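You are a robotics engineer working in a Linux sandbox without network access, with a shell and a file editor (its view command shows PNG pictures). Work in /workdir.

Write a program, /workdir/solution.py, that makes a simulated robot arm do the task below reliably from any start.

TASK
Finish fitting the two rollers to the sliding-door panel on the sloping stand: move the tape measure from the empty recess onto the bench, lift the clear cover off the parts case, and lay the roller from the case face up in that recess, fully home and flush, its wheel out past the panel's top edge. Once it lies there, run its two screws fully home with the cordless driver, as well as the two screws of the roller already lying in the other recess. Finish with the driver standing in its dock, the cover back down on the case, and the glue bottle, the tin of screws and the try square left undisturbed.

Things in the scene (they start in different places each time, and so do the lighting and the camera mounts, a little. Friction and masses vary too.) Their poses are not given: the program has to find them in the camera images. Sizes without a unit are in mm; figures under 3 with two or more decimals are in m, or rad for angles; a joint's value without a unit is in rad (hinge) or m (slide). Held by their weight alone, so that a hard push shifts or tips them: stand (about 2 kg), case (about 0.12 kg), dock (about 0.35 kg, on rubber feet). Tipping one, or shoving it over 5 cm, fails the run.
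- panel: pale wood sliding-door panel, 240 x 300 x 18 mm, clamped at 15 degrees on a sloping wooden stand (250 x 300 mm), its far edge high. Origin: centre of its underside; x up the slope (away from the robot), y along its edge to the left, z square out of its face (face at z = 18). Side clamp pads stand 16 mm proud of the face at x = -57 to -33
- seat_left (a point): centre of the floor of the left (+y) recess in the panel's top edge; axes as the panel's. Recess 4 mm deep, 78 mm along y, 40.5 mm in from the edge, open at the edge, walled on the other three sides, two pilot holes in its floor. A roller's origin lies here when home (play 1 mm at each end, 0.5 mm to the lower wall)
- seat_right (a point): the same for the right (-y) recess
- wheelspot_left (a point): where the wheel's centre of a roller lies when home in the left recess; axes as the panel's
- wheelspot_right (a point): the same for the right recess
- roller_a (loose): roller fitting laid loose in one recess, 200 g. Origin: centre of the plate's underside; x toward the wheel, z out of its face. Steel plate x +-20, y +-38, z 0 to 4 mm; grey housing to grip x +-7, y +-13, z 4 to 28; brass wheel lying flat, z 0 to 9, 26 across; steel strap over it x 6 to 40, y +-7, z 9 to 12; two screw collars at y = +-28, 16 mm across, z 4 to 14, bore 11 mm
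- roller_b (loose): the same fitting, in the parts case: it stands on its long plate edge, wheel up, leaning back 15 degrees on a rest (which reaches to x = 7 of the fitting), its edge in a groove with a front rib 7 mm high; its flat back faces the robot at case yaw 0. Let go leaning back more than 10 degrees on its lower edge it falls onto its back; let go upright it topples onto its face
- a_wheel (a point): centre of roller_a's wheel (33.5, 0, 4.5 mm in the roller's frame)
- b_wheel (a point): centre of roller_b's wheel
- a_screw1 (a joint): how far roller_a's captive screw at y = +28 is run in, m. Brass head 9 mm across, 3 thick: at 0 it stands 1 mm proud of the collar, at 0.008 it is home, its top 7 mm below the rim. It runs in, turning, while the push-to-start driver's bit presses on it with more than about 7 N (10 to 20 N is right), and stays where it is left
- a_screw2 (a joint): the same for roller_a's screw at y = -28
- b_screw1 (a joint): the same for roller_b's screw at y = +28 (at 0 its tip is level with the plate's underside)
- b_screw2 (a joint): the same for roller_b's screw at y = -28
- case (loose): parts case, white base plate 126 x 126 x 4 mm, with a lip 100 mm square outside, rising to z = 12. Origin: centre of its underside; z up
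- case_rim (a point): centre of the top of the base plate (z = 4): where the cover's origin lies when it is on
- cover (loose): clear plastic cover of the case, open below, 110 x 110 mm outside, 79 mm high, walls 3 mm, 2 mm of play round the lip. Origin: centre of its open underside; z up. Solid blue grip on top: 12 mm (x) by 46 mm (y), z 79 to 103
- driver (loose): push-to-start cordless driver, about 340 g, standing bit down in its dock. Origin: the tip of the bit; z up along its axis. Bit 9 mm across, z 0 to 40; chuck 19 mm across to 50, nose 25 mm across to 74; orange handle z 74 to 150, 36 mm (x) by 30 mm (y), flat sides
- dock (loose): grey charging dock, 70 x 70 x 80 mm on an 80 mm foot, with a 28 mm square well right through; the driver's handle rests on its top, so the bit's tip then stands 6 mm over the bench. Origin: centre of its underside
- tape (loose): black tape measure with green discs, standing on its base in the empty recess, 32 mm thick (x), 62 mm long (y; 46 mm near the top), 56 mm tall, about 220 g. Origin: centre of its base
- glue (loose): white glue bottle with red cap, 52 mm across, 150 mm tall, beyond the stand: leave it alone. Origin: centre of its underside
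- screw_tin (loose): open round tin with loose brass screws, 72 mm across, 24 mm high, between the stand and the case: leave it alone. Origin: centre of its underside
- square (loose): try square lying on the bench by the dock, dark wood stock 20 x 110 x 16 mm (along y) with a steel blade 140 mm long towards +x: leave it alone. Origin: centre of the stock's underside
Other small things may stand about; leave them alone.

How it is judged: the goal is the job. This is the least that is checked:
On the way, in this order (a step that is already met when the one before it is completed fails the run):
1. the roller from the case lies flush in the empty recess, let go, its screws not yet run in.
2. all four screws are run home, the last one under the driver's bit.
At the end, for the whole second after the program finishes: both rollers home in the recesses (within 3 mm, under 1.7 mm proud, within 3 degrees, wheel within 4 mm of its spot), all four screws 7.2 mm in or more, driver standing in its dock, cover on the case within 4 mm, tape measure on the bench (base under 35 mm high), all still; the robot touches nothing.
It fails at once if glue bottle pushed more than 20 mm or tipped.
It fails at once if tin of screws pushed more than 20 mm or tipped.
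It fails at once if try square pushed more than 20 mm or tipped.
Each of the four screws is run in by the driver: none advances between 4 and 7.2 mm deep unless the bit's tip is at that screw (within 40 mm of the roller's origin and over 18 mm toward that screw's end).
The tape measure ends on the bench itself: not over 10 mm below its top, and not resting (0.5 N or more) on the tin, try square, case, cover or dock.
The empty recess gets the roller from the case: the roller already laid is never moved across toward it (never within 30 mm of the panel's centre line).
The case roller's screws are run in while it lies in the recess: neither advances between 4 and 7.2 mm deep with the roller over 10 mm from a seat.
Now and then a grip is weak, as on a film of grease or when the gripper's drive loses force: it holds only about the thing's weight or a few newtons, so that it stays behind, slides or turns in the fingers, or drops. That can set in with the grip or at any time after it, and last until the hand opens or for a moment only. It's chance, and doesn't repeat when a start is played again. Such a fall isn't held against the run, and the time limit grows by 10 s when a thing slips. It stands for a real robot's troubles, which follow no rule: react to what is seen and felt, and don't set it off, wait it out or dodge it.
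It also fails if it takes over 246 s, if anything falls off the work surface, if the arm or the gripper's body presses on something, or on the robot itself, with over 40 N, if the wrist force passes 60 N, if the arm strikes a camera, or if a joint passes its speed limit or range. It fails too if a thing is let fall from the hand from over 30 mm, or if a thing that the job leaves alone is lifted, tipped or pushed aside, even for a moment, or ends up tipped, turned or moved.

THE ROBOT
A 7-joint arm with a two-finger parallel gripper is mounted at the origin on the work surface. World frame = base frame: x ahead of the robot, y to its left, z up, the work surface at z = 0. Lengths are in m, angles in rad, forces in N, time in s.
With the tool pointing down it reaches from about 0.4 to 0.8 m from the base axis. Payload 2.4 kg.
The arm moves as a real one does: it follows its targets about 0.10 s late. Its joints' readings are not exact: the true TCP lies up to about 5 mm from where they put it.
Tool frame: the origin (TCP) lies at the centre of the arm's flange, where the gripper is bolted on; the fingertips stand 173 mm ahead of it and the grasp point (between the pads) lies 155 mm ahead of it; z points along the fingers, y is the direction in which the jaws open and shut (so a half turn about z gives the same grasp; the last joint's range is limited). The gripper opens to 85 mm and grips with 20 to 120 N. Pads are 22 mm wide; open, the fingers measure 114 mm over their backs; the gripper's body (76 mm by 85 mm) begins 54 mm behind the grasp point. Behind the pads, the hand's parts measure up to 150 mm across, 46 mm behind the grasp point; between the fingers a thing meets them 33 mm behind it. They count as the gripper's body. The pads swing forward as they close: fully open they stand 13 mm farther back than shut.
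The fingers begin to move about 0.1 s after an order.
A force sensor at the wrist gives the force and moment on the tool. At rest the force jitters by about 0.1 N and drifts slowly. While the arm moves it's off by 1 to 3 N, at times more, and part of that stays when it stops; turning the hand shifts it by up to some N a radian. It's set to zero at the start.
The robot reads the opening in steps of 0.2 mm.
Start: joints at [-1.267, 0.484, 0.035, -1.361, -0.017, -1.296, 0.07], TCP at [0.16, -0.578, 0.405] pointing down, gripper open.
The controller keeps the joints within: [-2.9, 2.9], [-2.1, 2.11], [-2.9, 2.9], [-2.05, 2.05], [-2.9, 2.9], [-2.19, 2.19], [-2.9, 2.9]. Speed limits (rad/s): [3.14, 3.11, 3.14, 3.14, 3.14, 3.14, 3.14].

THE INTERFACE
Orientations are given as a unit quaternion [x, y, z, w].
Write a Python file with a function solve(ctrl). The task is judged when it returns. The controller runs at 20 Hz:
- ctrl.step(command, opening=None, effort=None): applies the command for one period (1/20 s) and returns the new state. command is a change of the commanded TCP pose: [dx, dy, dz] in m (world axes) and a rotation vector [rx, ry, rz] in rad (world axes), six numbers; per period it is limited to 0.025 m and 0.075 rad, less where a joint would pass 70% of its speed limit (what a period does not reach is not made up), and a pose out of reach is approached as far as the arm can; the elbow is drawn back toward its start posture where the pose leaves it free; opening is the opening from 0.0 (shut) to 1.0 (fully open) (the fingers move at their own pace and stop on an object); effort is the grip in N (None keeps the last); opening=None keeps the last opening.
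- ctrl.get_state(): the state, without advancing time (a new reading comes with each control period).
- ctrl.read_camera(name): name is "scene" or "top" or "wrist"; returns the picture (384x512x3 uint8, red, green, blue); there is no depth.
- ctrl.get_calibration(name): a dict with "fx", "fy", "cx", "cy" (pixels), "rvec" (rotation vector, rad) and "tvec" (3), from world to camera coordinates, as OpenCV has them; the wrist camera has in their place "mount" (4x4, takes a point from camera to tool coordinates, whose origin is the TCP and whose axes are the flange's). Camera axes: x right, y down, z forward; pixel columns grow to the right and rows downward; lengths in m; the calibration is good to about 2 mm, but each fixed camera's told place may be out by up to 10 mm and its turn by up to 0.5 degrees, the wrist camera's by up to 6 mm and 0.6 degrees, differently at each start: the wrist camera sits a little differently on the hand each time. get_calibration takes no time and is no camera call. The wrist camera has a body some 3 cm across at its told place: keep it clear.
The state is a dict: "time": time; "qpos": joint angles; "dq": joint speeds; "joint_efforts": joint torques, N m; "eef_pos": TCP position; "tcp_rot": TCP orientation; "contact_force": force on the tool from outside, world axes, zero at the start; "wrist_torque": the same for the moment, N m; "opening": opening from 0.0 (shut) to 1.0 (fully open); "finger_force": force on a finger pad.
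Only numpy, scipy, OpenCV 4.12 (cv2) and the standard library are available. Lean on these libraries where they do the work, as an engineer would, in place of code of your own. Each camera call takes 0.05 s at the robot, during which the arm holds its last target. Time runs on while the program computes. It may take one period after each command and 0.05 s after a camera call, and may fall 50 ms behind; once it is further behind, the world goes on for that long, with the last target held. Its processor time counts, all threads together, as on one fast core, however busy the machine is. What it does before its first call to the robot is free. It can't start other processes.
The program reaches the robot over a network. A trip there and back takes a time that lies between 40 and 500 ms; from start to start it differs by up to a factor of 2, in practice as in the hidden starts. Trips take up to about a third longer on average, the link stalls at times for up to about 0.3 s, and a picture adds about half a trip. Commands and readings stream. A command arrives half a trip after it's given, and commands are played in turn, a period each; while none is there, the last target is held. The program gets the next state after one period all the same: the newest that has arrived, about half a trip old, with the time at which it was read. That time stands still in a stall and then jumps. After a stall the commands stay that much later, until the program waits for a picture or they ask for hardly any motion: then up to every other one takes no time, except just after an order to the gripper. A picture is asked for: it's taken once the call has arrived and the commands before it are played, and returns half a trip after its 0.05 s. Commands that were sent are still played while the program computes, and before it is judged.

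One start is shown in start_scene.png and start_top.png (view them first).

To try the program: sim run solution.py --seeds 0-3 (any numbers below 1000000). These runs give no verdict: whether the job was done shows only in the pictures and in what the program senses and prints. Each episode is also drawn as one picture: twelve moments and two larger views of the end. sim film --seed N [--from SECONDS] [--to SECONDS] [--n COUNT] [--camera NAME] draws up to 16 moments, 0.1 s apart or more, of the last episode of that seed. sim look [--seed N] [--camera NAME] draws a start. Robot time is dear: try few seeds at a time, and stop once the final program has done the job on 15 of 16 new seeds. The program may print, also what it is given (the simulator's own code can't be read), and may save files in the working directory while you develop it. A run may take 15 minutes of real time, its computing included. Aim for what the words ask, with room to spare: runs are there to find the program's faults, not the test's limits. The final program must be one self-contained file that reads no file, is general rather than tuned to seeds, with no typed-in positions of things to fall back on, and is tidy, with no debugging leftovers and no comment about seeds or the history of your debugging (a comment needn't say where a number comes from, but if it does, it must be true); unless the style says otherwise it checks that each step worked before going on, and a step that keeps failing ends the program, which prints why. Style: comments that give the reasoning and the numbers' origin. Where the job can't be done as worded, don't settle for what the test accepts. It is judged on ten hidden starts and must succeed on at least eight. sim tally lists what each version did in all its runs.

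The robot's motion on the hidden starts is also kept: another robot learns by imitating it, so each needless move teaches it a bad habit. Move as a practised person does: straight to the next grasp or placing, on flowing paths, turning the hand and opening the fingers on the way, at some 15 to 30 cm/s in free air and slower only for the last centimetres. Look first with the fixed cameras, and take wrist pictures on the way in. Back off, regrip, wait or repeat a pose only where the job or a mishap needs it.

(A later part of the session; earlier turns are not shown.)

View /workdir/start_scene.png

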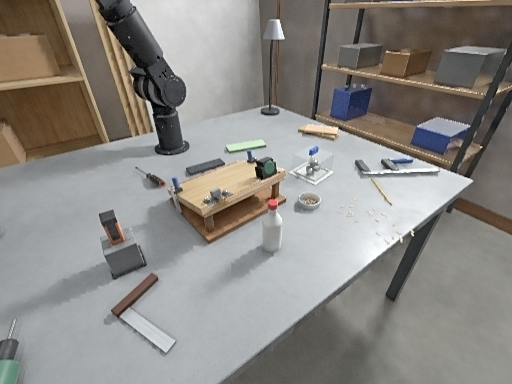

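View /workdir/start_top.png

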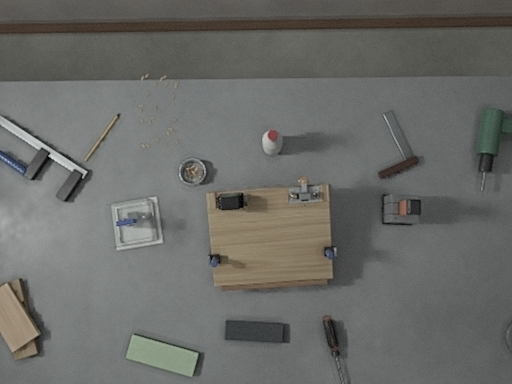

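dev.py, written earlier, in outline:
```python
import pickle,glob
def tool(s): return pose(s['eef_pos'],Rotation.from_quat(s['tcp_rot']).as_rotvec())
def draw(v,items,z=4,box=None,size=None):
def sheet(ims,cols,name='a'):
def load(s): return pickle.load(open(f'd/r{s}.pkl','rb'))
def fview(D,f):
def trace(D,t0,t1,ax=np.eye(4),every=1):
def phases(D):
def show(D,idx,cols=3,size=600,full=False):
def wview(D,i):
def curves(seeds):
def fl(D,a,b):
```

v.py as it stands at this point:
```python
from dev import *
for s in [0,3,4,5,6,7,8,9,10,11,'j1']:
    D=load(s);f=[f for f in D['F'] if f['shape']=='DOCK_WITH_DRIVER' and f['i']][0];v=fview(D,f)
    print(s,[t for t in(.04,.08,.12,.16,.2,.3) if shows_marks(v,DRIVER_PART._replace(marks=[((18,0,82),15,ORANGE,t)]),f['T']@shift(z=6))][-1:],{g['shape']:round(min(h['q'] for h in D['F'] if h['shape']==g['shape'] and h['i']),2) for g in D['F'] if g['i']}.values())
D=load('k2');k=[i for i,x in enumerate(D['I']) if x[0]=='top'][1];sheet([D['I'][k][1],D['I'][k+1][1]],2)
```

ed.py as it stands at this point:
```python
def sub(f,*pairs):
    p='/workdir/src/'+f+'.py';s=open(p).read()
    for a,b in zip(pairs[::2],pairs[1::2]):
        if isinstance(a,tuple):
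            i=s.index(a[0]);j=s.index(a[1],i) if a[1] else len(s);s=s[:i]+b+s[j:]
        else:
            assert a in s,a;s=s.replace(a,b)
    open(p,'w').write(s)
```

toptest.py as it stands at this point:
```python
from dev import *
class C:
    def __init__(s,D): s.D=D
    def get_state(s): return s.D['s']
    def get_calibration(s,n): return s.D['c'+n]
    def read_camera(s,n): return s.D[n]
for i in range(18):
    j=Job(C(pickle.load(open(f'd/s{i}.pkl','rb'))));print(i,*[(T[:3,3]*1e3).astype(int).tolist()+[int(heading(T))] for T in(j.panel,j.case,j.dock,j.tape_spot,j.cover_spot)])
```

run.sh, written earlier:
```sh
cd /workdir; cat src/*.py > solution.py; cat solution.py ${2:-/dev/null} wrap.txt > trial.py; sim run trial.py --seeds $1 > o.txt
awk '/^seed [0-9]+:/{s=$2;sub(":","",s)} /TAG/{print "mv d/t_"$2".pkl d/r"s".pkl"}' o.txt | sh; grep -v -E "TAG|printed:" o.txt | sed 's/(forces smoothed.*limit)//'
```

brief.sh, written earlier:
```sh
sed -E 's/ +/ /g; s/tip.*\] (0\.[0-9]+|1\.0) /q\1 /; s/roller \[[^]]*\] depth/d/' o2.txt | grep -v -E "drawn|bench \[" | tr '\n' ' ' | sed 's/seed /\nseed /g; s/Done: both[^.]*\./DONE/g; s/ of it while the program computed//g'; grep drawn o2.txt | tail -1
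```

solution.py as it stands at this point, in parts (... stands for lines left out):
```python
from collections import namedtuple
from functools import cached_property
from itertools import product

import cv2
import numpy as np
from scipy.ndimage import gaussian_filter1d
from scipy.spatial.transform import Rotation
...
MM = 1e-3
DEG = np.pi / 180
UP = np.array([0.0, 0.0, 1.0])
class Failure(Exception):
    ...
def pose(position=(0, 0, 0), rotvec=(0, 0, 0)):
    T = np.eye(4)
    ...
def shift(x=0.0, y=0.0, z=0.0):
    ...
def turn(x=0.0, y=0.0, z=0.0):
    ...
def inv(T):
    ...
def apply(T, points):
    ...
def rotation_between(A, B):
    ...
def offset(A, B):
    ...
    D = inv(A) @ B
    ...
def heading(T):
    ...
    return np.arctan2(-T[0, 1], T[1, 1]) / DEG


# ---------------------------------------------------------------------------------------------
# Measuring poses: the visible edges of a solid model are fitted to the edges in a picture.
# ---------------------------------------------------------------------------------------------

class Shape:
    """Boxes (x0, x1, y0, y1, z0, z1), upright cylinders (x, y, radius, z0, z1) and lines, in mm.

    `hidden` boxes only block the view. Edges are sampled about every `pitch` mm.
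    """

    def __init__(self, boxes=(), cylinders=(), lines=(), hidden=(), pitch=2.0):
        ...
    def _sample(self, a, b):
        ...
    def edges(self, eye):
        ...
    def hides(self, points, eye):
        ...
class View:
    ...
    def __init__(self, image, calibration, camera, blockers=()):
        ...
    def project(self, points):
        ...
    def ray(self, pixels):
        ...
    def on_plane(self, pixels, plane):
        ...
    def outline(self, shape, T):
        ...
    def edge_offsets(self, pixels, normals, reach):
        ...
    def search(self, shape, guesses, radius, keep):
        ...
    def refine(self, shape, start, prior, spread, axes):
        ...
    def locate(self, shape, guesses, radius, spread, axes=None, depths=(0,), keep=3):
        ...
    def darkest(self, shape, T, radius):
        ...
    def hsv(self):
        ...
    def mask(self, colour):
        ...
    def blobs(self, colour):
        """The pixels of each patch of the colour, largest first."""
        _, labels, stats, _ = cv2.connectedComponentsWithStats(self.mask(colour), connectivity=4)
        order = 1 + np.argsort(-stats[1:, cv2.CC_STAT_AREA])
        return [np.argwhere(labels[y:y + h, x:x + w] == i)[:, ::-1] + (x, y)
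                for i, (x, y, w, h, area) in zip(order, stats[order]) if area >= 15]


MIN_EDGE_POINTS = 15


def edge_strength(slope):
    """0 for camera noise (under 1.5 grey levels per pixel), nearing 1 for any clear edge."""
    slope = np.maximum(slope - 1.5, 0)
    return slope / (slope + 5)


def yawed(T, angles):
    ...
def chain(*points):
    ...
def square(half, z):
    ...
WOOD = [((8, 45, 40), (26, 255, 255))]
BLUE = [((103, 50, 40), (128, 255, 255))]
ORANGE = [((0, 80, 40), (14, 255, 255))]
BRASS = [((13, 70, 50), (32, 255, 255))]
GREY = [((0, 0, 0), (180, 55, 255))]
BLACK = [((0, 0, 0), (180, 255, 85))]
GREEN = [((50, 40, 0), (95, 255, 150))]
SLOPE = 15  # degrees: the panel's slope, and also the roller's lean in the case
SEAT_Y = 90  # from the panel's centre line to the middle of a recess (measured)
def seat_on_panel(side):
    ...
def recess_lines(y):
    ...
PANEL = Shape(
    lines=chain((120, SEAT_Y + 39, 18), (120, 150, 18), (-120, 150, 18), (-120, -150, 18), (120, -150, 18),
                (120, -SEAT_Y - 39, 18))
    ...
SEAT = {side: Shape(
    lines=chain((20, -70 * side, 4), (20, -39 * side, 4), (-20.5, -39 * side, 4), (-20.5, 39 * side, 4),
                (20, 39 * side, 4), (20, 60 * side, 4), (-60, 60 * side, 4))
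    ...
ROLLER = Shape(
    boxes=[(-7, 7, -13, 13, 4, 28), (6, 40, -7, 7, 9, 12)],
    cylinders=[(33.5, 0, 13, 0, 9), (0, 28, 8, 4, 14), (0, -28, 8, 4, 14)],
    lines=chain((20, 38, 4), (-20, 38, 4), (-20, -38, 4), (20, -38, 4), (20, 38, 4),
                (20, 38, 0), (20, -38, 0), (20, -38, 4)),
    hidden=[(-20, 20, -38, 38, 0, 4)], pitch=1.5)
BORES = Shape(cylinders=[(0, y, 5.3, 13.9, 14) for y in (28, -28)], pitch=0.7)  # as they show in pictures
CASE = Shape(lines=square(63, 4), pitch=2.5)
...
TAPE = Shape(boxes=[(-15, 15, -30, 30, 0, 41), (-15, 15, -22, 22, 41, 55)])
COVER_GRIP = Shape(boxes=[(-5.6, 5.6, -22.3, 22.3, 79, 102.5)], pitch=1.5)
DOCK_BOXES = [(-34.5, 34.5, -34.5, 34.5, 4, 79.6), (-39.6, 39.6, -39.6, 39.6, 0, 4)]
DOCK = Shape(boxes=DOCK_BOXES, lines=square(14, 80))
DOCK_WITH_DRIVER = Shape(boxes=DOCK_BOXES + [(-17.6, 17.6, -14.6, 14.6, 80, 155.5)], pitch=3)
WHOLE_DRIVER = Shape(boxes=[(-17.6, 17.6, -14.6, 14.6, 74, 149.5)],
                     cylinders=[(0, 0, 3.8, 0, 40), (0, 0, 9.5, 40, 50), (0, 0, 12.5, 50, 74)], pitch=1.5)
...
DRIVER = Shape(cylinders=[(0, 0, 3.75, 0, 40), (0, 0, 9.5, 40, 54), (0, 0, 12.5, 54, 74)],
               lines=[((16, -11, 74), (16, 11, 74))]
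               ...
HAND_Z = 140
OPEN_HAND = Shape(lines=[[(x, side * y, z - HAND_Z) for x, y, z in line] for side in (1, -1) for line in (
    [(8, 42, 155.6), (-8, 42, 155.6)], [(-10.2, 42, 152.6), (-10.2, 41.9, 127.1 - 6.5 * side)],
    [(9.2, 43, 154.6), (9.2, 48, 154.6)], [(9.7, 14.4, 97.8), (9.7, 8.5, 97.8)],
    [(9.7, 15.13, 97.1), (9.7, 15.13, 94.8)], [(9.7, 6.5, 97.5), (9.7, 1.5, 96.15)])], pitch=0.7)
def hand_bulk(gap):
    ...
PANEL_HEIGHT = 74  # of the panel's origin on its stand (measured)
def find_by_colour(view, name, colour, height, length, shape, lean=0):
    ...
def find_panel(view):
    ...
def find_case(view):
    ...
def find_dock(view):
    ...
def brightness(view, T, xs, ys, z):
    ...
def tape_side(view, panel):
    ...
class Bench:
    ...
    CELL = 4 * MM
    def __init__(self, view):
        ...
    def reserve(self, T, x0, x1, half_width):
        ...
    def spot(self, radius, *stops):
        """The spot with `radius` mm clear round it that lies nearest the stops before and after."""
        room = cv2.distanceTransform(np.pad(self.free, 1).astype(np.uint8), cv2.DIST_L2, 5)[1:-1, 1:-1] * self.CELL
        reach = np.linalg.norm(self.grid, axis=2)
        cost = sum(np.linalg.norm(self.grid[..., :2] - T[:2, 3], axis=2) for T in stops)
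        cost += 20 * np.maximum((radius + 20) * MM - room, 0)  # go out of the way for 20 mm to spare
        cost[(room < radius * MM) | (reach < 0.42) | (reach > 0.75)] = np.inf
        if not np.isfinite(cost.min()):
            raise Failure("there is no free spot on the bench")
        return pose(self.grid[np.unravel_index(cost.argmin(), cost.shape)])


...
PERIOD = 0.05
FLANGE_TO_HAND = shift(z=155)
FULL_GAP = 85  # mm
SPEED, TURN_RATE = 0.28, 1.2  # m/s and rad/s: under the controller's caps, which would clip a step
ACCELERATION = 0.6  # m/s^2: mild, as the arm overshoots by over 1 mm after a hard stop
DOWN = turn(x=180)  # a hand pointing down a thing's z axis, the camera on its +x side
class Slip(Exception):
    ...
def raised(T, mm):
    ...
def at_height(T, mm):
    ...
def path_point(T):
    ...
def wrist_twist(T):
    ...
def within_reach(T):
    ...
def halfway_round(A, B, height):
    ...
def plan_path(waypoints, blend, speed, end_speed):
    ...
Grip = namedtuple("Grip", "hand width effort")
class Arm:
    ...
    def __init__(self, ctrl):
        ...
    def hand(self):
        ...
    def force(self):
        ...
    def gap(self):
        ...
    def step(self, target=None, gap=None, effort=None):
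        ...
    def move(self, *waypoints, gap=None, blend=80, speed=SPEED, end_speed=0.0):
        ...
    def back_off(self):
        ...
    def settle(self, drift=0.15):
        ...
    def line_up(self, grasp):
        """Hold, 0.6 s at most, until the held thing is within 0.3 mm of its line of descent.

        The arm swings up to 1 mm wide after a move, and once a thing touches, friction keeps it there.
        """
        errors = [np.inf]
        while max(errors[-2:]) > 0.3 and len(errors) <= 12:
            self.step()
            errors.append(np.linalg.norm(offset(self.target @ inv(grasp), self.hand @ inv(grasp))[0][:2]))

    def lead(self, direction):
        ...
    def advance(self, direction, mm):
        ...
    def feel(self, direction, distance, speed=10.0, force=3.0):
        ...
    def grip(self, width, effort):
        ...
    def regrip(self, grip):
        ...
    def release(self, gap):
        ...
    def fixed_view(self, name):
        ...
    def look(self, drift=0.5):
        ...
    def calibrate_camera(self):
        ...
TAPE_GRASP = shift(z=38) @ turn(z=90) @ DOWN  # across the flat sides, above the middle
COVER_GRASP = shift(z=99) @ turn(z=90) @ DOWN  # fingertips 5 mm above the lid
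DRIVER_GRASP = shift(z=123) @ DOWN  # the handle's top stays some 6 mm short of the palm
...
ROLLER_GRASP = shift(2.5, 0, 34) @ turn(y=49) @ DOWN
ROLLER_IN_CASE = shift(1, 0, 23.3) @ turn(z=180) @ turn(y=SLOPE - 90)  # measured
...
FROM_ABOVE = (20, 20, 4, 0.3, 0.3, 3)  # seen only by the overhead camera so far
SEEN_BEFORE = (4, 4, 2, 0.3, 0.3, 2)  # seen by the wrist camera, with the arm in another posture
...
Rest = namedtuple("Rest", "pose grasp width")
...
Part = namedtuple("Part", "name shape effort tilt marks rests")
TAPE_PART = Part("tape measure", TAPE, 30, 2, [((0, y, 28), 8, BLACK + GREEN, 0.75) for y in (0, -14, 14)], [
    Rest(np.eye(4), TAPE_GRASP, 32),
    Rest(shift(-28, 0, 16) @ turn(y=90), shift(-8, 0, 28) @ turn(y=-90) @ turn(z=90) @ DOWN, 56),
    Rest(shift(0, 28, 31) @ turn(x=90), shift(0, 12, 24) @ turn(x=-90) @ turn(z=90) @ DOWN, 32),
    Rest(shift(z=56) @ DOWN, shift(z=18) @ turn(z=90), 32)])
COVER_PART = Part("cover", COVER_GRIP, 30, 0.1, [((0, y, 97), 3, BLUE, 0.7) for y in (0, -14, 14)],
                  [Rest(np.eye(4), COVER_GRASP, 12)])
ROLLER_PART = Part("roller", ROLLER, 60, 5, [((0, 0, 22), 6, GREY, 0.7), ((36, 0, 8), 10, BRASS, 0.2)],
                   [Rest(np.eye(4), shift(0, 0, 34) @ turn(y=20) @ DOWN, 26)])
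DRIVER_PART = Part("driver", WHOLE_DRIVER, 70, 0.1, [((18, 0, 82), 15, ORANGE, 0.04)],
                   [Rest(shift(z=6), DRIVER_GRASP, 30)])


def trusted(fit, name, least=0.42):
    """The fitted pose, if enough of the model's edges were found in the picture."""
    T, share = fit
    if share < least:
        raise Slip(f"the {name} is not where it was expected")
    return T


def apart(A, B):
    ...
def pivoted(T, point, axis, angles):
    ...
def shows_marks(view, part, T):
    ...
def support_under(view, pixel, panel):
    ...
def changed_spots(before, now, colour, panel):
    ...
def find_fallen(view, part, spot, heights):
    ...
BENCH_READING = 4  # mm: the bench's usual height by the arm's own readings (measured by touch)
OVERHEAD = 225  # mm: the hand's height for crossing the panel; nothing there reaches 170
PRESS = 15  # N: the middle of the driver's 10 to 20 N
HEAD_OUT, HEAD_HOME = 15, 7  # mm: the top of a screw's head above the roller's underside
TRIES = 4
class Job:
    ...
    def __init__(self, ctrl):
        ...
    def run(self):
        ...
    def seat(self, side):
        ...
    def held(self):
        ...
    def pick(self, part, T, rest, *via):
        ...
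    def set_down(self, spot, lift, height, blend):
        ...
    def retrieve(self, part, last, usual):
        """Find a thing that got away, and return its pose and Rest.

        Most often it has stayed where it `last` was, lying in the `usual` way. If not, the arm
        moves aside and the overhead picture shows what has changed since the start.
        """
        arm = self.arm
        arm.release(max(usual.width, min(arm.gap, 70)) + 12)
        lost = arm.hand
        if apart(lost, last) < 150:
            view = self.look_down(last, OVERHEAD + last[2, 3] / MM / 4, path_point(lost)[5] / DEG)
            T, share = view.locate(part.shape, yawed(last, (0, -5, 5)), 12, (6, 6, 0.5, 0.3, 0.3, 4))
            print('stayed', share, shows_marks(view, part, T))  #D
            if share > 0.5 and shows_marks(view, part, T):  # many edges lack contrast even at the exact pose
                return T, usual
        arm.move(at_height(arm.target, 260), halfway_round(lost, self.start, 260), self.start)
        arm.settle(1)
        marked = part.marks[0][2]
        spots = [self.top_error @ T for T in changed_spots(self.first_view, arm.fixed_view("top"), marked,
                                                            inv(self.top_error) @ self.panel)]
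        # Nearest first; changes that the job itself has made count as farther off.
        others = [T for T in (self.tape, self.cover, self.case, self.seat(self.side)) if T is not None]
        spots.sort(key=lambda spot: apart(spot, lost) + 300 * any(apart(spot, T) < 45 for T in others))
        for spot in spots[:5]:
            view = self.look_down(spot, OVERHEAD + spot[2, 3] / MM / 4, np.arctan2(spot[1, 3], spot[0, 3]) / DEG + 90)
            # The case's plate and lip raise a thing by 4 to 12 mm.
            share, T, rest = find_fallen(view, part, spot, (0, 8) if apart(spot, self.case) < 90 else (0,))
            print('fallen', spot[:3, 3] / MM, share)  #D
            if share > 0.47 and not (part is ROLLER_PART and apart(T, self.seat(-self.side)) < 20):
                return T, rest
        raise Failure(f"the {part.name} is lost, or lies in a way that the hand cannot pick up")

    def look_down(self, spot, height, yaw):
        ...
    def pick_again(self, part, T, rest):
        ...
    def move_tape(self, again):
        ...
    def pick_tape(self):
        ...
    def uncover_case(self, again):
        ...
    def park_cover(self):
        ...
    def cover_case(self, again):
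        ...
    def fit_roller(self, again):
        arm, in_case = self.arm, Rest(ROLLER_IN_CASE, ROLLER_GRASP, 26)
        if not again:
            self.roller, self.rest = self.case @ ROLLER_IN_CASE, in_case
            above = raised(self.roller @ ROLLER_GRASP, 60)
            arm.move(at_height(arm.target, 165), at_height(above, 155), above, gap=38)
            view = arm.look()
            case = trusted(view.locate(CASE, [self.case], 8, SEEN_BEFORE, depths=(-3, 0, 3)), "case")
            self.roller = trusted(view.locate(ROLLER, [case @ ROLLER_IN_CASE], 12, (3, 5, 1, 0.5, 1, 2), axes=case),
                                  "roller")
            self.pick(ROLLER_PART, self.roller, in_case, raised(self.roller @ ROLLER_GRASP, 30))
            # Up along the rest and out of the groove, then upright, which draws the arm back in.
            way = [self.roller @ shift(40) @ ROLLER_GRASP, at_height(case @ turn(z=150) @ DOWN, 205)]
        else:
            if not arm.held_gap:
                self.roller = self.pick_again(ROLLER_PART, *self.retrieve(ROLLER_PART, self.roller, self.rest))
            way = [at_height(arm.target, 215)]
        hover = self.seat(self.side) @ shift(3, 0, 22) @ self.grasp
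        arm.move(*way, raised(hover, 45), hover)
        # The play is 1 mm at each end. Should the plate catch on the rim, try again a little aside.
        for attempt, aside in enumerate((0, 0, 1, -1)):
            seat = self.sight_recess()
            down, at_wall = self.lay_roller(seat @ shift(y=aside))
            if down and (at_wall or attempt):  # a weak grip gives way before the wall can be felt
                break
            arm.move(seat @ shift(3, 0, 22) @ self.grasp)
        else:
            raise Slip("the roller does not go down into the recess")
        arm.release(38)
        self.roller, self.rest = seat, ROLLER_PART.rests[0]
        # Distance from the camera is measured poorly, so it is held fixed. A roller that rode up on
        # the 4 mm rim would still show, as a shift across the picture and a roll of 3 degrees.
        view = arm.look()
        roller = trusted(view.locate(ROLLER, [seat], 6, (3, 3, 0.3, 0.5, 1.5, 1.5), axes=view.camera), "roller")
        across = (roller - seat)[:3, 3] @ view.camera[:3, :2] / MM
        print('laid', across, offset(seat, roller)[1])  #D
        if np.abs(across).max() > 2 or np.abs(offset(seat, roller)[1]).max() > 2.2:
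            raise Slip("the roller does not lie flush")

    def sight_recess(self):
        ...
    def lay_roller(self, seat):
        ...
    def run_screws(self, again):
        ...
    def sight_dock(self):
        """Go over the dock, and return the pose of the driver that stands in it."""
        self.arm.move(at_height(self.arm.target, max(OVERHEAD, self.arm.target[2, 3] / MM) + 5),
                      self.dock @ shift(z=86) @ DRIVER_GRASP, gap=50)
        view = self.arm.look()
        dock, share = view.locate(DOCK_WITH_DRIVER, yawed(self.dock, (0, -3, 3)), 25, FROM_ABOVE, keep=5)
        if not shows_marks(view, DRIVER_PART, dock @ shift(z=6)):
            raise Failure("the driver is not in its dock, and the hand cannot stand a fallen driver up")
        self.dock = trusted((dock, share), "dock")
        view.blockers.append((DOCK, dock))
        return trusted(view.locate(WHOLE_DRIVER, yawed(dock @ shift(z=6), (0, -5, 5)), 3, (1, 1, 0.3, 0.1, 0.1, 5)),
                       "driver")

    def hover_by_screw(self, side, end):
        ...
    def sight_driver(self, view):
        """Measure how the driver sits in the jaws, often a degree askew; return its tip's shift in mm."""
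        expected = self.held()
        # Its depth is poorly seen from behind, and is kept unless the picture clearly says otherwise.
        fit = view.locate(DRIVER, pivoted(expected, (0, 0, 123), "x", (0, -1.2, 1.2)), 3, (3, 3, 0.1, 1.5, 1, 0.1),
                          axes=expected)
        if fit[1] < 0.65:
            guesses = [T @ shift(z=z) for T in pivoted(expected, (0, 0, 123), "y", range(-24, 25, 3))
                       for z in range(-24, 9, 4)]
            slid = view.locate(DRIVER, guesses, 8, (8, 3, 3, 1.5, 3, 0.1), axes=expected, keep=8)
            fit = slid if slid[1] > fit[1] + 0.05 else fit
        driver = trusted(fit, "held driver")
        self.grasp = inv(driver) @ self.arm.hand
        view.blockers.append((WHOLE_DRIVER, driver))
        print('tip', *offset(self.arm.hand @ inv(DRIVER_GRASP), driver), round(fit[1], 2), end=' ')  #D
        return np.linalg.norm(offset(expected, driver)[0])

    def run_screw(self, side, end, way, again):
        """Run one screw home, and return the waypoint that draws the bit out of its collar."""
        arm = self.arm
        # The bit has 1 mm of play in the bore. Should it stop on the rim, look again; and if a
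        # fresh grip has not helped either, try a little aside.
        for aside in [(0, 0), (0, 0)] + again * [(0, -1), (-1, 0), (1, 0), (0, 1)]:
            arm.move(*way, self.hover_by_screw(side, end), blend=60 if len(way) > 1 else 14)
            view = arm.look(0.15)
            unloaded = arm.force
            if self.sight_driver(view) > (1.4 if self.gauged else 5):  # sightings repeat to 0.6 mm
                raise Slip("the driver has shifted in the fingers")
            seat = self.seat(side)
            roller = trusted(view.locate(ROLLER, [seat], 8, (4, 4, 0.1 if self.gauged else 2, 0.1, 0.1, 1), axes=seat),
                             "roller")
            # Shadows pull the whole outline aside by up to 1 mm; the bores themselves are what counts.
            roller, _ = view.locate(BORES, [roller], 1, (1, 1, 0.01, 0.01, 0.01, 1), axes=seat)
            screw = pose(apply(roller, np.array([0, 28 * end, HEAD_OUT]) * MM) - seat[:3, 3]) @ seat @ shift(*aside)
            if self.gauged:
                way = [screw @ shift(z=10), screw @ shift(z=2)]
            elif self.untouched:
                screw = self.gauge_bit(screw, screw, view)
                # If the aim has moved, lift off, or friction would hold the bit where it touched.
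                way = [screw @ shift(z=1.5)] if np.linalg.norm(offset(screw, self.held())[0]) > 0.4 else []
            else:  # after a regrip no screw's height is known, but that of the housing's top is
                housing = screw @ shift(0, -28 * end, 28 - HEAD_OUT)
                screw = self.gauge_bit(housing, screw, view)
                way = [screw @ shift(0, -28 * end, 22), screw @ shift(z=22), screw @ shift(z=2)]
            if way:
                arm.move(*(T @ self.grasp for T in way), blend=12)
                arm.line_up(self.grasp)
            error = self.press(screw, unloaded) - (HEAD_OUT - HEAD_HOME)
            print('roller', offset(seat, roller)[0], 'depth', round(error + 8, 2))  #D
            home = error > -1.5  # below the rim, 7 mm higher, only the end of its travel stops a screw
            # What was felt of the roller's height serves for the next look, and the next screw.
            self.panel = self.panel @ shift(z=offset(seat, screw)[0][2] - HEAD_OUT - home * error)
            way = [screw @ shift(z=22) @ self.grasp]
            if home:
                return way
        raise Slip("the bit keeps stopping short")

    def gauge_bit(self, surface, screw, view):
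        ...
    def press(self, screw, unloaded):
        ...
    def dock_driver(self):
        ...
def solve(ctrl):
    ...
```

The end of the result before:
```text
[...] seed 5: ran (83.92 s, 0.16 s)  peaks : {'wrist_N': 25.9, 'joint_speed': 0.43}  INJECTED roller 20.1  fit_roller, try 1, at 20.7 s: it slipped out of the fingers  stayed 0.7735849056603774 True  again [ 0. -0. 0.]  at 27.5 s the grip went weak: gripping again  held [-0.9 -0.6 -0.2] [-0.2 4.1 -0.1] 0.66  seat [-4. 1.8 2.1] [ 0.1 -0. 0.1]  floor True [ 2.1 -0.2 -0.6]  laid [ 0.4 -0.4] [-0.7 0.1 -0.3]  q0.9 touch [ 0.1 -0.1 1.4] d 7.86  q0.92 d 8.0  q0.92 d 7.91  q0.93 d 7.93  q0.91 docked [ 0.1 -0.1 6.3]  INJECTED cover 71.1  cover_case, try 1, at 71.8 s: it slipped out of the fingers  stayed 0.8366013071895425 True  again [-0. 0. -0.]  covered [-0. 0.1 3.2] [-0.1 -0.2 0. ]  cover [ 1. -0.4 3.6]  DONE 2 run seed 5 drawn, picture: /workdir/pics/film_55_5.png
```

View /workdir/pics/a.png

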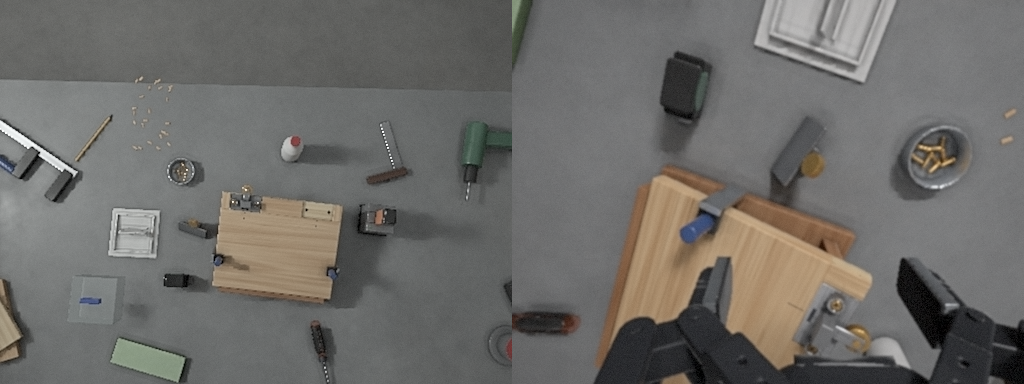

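```bash
cd /workdir; export OPENBLAS_NUM_THREADS=1; cat > v.py <<'E'
from dev import *
for s in [0,3,4,5,6,7,8,9,10,11,'j1','i2']:
    D=load(s);f=[f for f in D['F'] if f['shape']=='ROLLER'][0];v=fview(D,f)
    m=[max([0]+[t for t in np.arange(.1,1,.1) if shows_marks(v,ROLLER_PART._replace(marks=[k[:3]+(t,)]),f['T'])]) for k in ROLLER_PART.marks]
    print(s,np.array(m),[round(f['q'],2) for f in D['F'] if f['shape']=='ROLLER'])
    for f in D['F']:
        if f['shape']=='DRIVER' and f['q']<.85:
            e=f['guesses'][0];v=fview(D,f);H=wview(D,f['i'])[1]@inv(DRIVER_GRASP)
            T,q=v.locate(DRIVER,[b for a in pivoted(e,(0,0,123),'x',(0,-1,1)) for b in pivoted(a,(0,0,123),'y',(0,-.7,.7))],3,(3,3,.1,1.5,1,.1),axes=e,keep=5)
            T2,q2=v.refine(DRIVER,e,e,(3,3,.1,1.5,1,.1),e)
            print('   ',round(f['q'],2),offset(H,f['T'])[0],round(q,2),offset(H,T)[0],round(q2,2),offset(H,T2)[0])
D=load(9);phases(D);print(np.abs([l[2]['qpos'] for s in range(4,12) for l in load(s)['L']]).max(0),np.abs([l[2]['qpos'][3] for s in range(4,12) for l in load(s)['L']]).min())
E
python3 v.py
```

```text
0 [0.9 0.5] [0.58, 0.62, 0.53, 0.67, 0.7, 0.61, 0.64]
    0.77 [ 0.2  -1.17  0.05] 0.81 [ 0.36 -1.13  0.05] 0.75 [ 0.14 -1.22  0.02]
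3 [0.9 0.5] [0.62, 0.63, 0.56, 0.76, 0.67, 0.74, 0.63]
    0.82 [-0.7   0.16 -0.  ] 0.82 [-0.7   0.16 -0.  ] 0.81 [-0.7   0.17 -0.  ]
    0.67 [-0.88  0.1   0.02] 0.69 [-0.72  0.21  0.  ] 0.64 [-0.89  0.14 -0.01]
    0.81 [-0.78  0.08  0.07] 0.82 [-0.76  0.1   0.06] 0.75 [-0.77  0.12  0.04]
4 [0.9 0.5] [0.58, 0.67, 0.58, 0.66, 0.75, 0.59, 0.72]
5 [0.9 0.5] [0.54, 0.77, 0.52, 0.66, 0.52, 0.67, 0.59, 0.64, 0.48]
6 [0.9 0.5] [0.66, 0.59, 0.56, 0.74, 0.71, 0.63, 0.73, 0.66]
    0.81 [-3.28 -0.01  0.07] 0.86 [-3.72 -0.12  0.08] 0.62 [-1.28  0.66  0.04]
    0.69 [-3.92 -0.27  0.12] 0.77 [-4.02 -0.29  0.12] 0.69 [-3.89 -0.16  0.09]
    0.77 [-4.01 -0.27  0.12] 0.77 [-4.01 -0.27  0.12] 0.77 [-4.01 -0.27  0.12]
    0.77 [-3.93 -0.23  0.14] 0.78 [-3.8  -0.2   0.14] 0.73 [-4.   -0.3   0.12]
    0.73 [-3.83 -0.15  0.16] 0.73 [-3.97 -0.25  0.15] 0.73 [-3.86 -0.22  0.14]
7 [0.9 0.5] [0.58, 0.62, 0.57, 0.62, 0.7, 0.54, 0.69]
    0.69 [ 0.39 -1.1   0.03] 0.78 [ 0.22 -1.14  0.03] 0.64 [ 0.28 -1.15 -0.  ]
    0.73 [ 0.34 -0.98  0.05] 0.77 [ 0.53 -0.96  0.03] 0.73 [ 0.27 -1.04  0.02]
    0.76 [ 0.37 -1.05  0.07] 0.68 [ 0.45 -1.08  0.06] 0.66 [ 0.29 -1.12  0.05]
    0.8 [ 0.35 -0.96  0.1 ] 0.77 [ 0.68 -0.84  0.1 ] 0.74 [ 0.27 -1.03  0.07]
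    0.83 [ 0.35 -1.11  0.09] 0.83 [ 0.35 -1.11  0.09] 0.83 [ 0.35 -1.1   0.09]
8 [0.9 0.5] [0.58, 0.61, 0.57, 0.62, 0.79, 0.7, 0.77]
9 [0.9 0.4] [0.55, 0.66, 0.58, 0.57, 0.76, 0.51, 0.72]
10 [0.9 0.6] [0.56, 0.59, 0.63, 0.67, 0.65, 0.59, 0.67]
11 [0.9 0.5] [0.63, 0.35, 0.62, 0.62, 0.58, 0.51, 0.66, 0.65, 0.63, 0.64]
j1 [0.9 0.5] [0.58, 0.64, 0.53]
i2 [0.9 0.6] [0.51]
0.4 move<pick_tape; 3.9 settle<look; 4.4 move<pick; 5.2 grip<pick; 5.7 move<set_down; 7.8 advance<feel; 8.9 release<set_down; 9.1 move<uncover_case; 10.7 settle<look; 10.9 move<pick; 11.7 grip<pick; 12.1 move<set_down; 14.1 advance<feel; 15.1 release<set_down; 15.3 move<fit_roller; 17.6 settle<look; 17.9 move<pick; 18.6 grip<pick; 19.1 move<fit_roller; 22.8 settle<look; 23.4 move<lay_roller; 23.8 line_up<lay_roller; 23.9 advance<feel; 25.7 release<fit_roller; 26.0 settle<look; 26.2 move<take_driver; 28.3 settle<look; 28.7 move<pick; 29.5 grip<pick; 29.9 move<run_screw; 32.5 settle<look; 33.0 move<touch_screw; 33.5 line_up<touch_screw; 34.1 advance<feel; 34.8 move<touch_screw; 35.0 line_up<touch_screw; 35.3 settle<touch_screw; 35.4 advance<press; 37.4 move<run_screw; 38.4 settle<look; 38.9 move<touch_screw; 39.4 line_up<touch_screw; 39.6 advance<press; 41.6 move<run_screw; 42.9 settle<look; 43.4 move<touch_screw; 43.9 line_up<touch_screw; 44.1 advance<press; 46.1 move<run_screw; 47.0 settle<look; 47.4 move<touch_screw; 47.9 line_up<touch_screw; 48.3 advance<press; 50.2 move<dock_driver; 51.9 settle<look; 52.2 move<dock_driver; 53.0 advance<feel; 55.1 release<dock_driver; 55.3 move<cover_case; 59.3 grip<cover_case; 60.0 move<cover_case; 61.5 settle<look; 62.2 move<cover_case; 62.9 advance<feel; 64.1 release<cover_case; 64.3 settle<look; 64.5 move<run; 
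[1.27 1.18 0.49 2.04 0.29 2.09 2.73] 0.5266236299145739
```

```bash
cd /workdir; export OPENBLAS_NUM_THREADS=1; python3 - <<'E'
from dev import *
print({(s,l[3]) for s in range(4,12) for l in load(s)['L'] if abs(l[2]['qpos'][3])>2})
from ed import sub
sub('a_fit',"from collections import namedtuple\n",'''"""Fit the second roller to the sliding-door panel and screw both rollers home.

The overhead camera gives rough places. Each is refined with one wrist picture on the way in, by
fitting a model's edges. The arm's readings are up to 5 mm out while recess and screw bores leave
1 mm of play, so the held thing and its target are measured in the same picture, a few cm apart,
where the errors cancel. Heights, which a camera measures worst, are found by touch.

Every step is checked by the jaws' gap, by force and depth, or by a picture. After a mishap the
step is tried again; if it keeps failing, the program stops and prints why.
"""

from collections import namedtuple
''',
"\n\nMIN_EDGE_POINTS = 15\n","",
"class Shape:","MIN_EDGE_POINTS = 15  # with fewer in view, a thing counts as not seen\n\n\nclass Shape:")
sub('c_top',"        cost[(room < radius * MM) | (reach < 0.42) | (reach > 0.75)] = np.inf","        cost[(room < radius * MM) | (reach < 0.465) | (reach > 0.75)] = np.inf  # the elbow's stop is at 0.44 m")
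sub('d_arm',("        errors = [np.inf]","    def lead"),'''        errors = []
        for _ in range(12):
            self.step()
            errors.append(offset(self.target @ inv(grasp), self.hand @ inv(grasp))[0][:2])
            if len(errors) > 1 and np.linalg.norm(errors[-2:], axis=1).max() < 0.3:
                return
        lasting = np.mean(errors[-6:], axis=0)
        if np.linalg.norm(lasting) > 0.7:  # no swing, but a step that the controller cut short: make it up
            wanted, self.target = self.target, self.target @ inv(grasp) @ shift(*lasting) @ grasp
            self.move(wanted)

''')
sub('e_job',"least=0.42","least=0.35",
"        if not shows_marks(view, DRIVER_PART,","        if share < 0.55 and not shows_marks(view, DRIVER_PART,",
"share > 0.5 and shows_marks","share > 0.45 and shows_marks",
'view.locate(CASE, [self.case], 8, SEEN_BEFORE, depths=(-3, 0, 3)), "case")','view.locate(CASE, yawed(self.case, (0, -3, 3)), 12, SEEN_BEFORE, depths=(-3, 0, 3)), "case")',
"            self.pick(ROLLER_PART, self.roller,",'''            if not shows_marks(view, ROLLER_PART, self.roller):  # the empty rest has much the same edges
                raise Slip("the roller is not on its rest")
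            self.pick(ROLLER_PART, self.roller,''',
("        fit = view.locate(DRIVER, pivoted","        if fit[1] < 0.65"),'''        guesses = [T for rolled in pivoted(expected, (0, 0, 123), "x", (0, -1, 1))
                   for T in pivoted(rolled, (0, 0, 123), "y", (0, -0.7, 0.7))]
        fit = view.locate(DRIVER, guesses, 3, (3, 3, 0.1, 1.5, 1, 0.1), axes=expected, keep=5)
''',
'''            if home:
                return way''','''            if home:
                print(f"screw {5 - len(self.screws)} stopped {HEAD_OUT - HEAD_HOME + error:.1f} mm in")
                return way''')
E
cat src/*.py | grep -v '#D$' > solution.py; sed -i 's#cat src/\*.py > solution.py; cat solution.py#cat src/*.py#' run.sh; grep -n "print" solution.py; awk 'length>120' solution.py; python3 toptest.py | cut -d']' -f4- | xargs; sim run solution.py --seeds 100-107 > f1.txt; sed 's/(forces.*limit)//; s/screw . stopped//; s/ mm in//; s/printed://' f1.txt > o2.txt; sh brief.sh
```

```text
{(9, 'release<set_down'), (9, 'advance<feel'), (5, '_step<advance'), (9, 'move<set_down'), (5, '_step<release'), (5, '_step<move'), (9, 'move<uncover_case')}
9:step is tried again; if it keeps failing, the program stops and prints why.
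719:        print(f"at {self.state['time']:.1f} s the grip went weak: gripping again")
912:                    print(f"{step.__name__}, try {attempt + 1}, at {self.arm.state['time']:.1f} s: {mishap}")
1273:                print(f"screw {5 - len(self.screws)} stopped {HEAD_OUT - HEAD_HOME + error:.1f} mm in")
1342:        print("Done: both rollers are screwed home, the driver is docked and the case is covered.")
1344:        print(f"Stopped: {failure}")


seed 100: ran (70.47 s, 0.33 s)  peaks : {'wrist_N': 19.69, 'joint_speed': 0.41}    at 30.2 s the grip went weak: gripping again  7.9  7.8  7.5  7.7  DONE 
seed 101: ran (69.15 s, 0.58 s)  peaks : {'wrist_N': 24.91, 'joint_speed': 0.4}    at 12.9 s the grip went weak: gripping again  7.9  7.9  7.7  7.8  DONE 
seed 102: ran (67.57 s, 0.36 s)  peaks : {'wrist_N': 26.25, 'joint_speed': 0.4}    7.8  8.0  7.9  7.9  DONE 
seed 103: ran (77.72 s, 0.4 s)  peaks : {'wrist_N': 21.03, 'joint_speed': 0.42}    7.9  8.0  7.8  7.8  cover_case, try 1, at 64.0 s: the cover caught on the lip  DONE 
seed 104: ran (68.22 s, 0.42 s)  peaks : {'wrist_N': 17.77, 'joint_speed': 0.43}    7.9  8.0  7.9  7.9  DONE 
seed 105: ran (113.23 s, 0.83 s)  peaks : {'wrist_N': 16.86, 'joint_speed': 0.43}    run_screws, try 1, at 41.8 s: the driver slides in the fingers  run_screws, try 2, at 61.4 s: the driver slides in the fingers  7.9  8.1  8.1  8.0  DONE 
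seed 106: ran (68.28 s, 0.47 s)  peaks : {'wrist_N': 16.37, 'joint_speed': 0.44}    at 12.1 s the grip went weak: gripping again  7.9  7.9  7.6  7.7  DONE 
seed 107: ran (67.91 s, 0.4 s)  peaks : {'wrist_N': 19.13, 'joint_speed': 0.4}    7.9  8.0  7.9  7.9  DONE 8 run seed 107 drawn, picture: /workdir/pics/film_63_107.png
Traceback (most recent call last):
  File "/workdir/toptest.py", line 8, in <module>
    j=Job(C(pickle.load(open(f'd/s{i}.pkl','rb'))));print(i,*[(T[:3,3]*1e3).astype(int).tolist()+[int(heading(T))] for T in(j.panel,j.case,j.dock,j.tape_spot,j.cover_spot)])
                                                                                                                                                  ^^^^^^^^^^^
AttributeError: 'Job' object has no attribute 'tape_spot'
```

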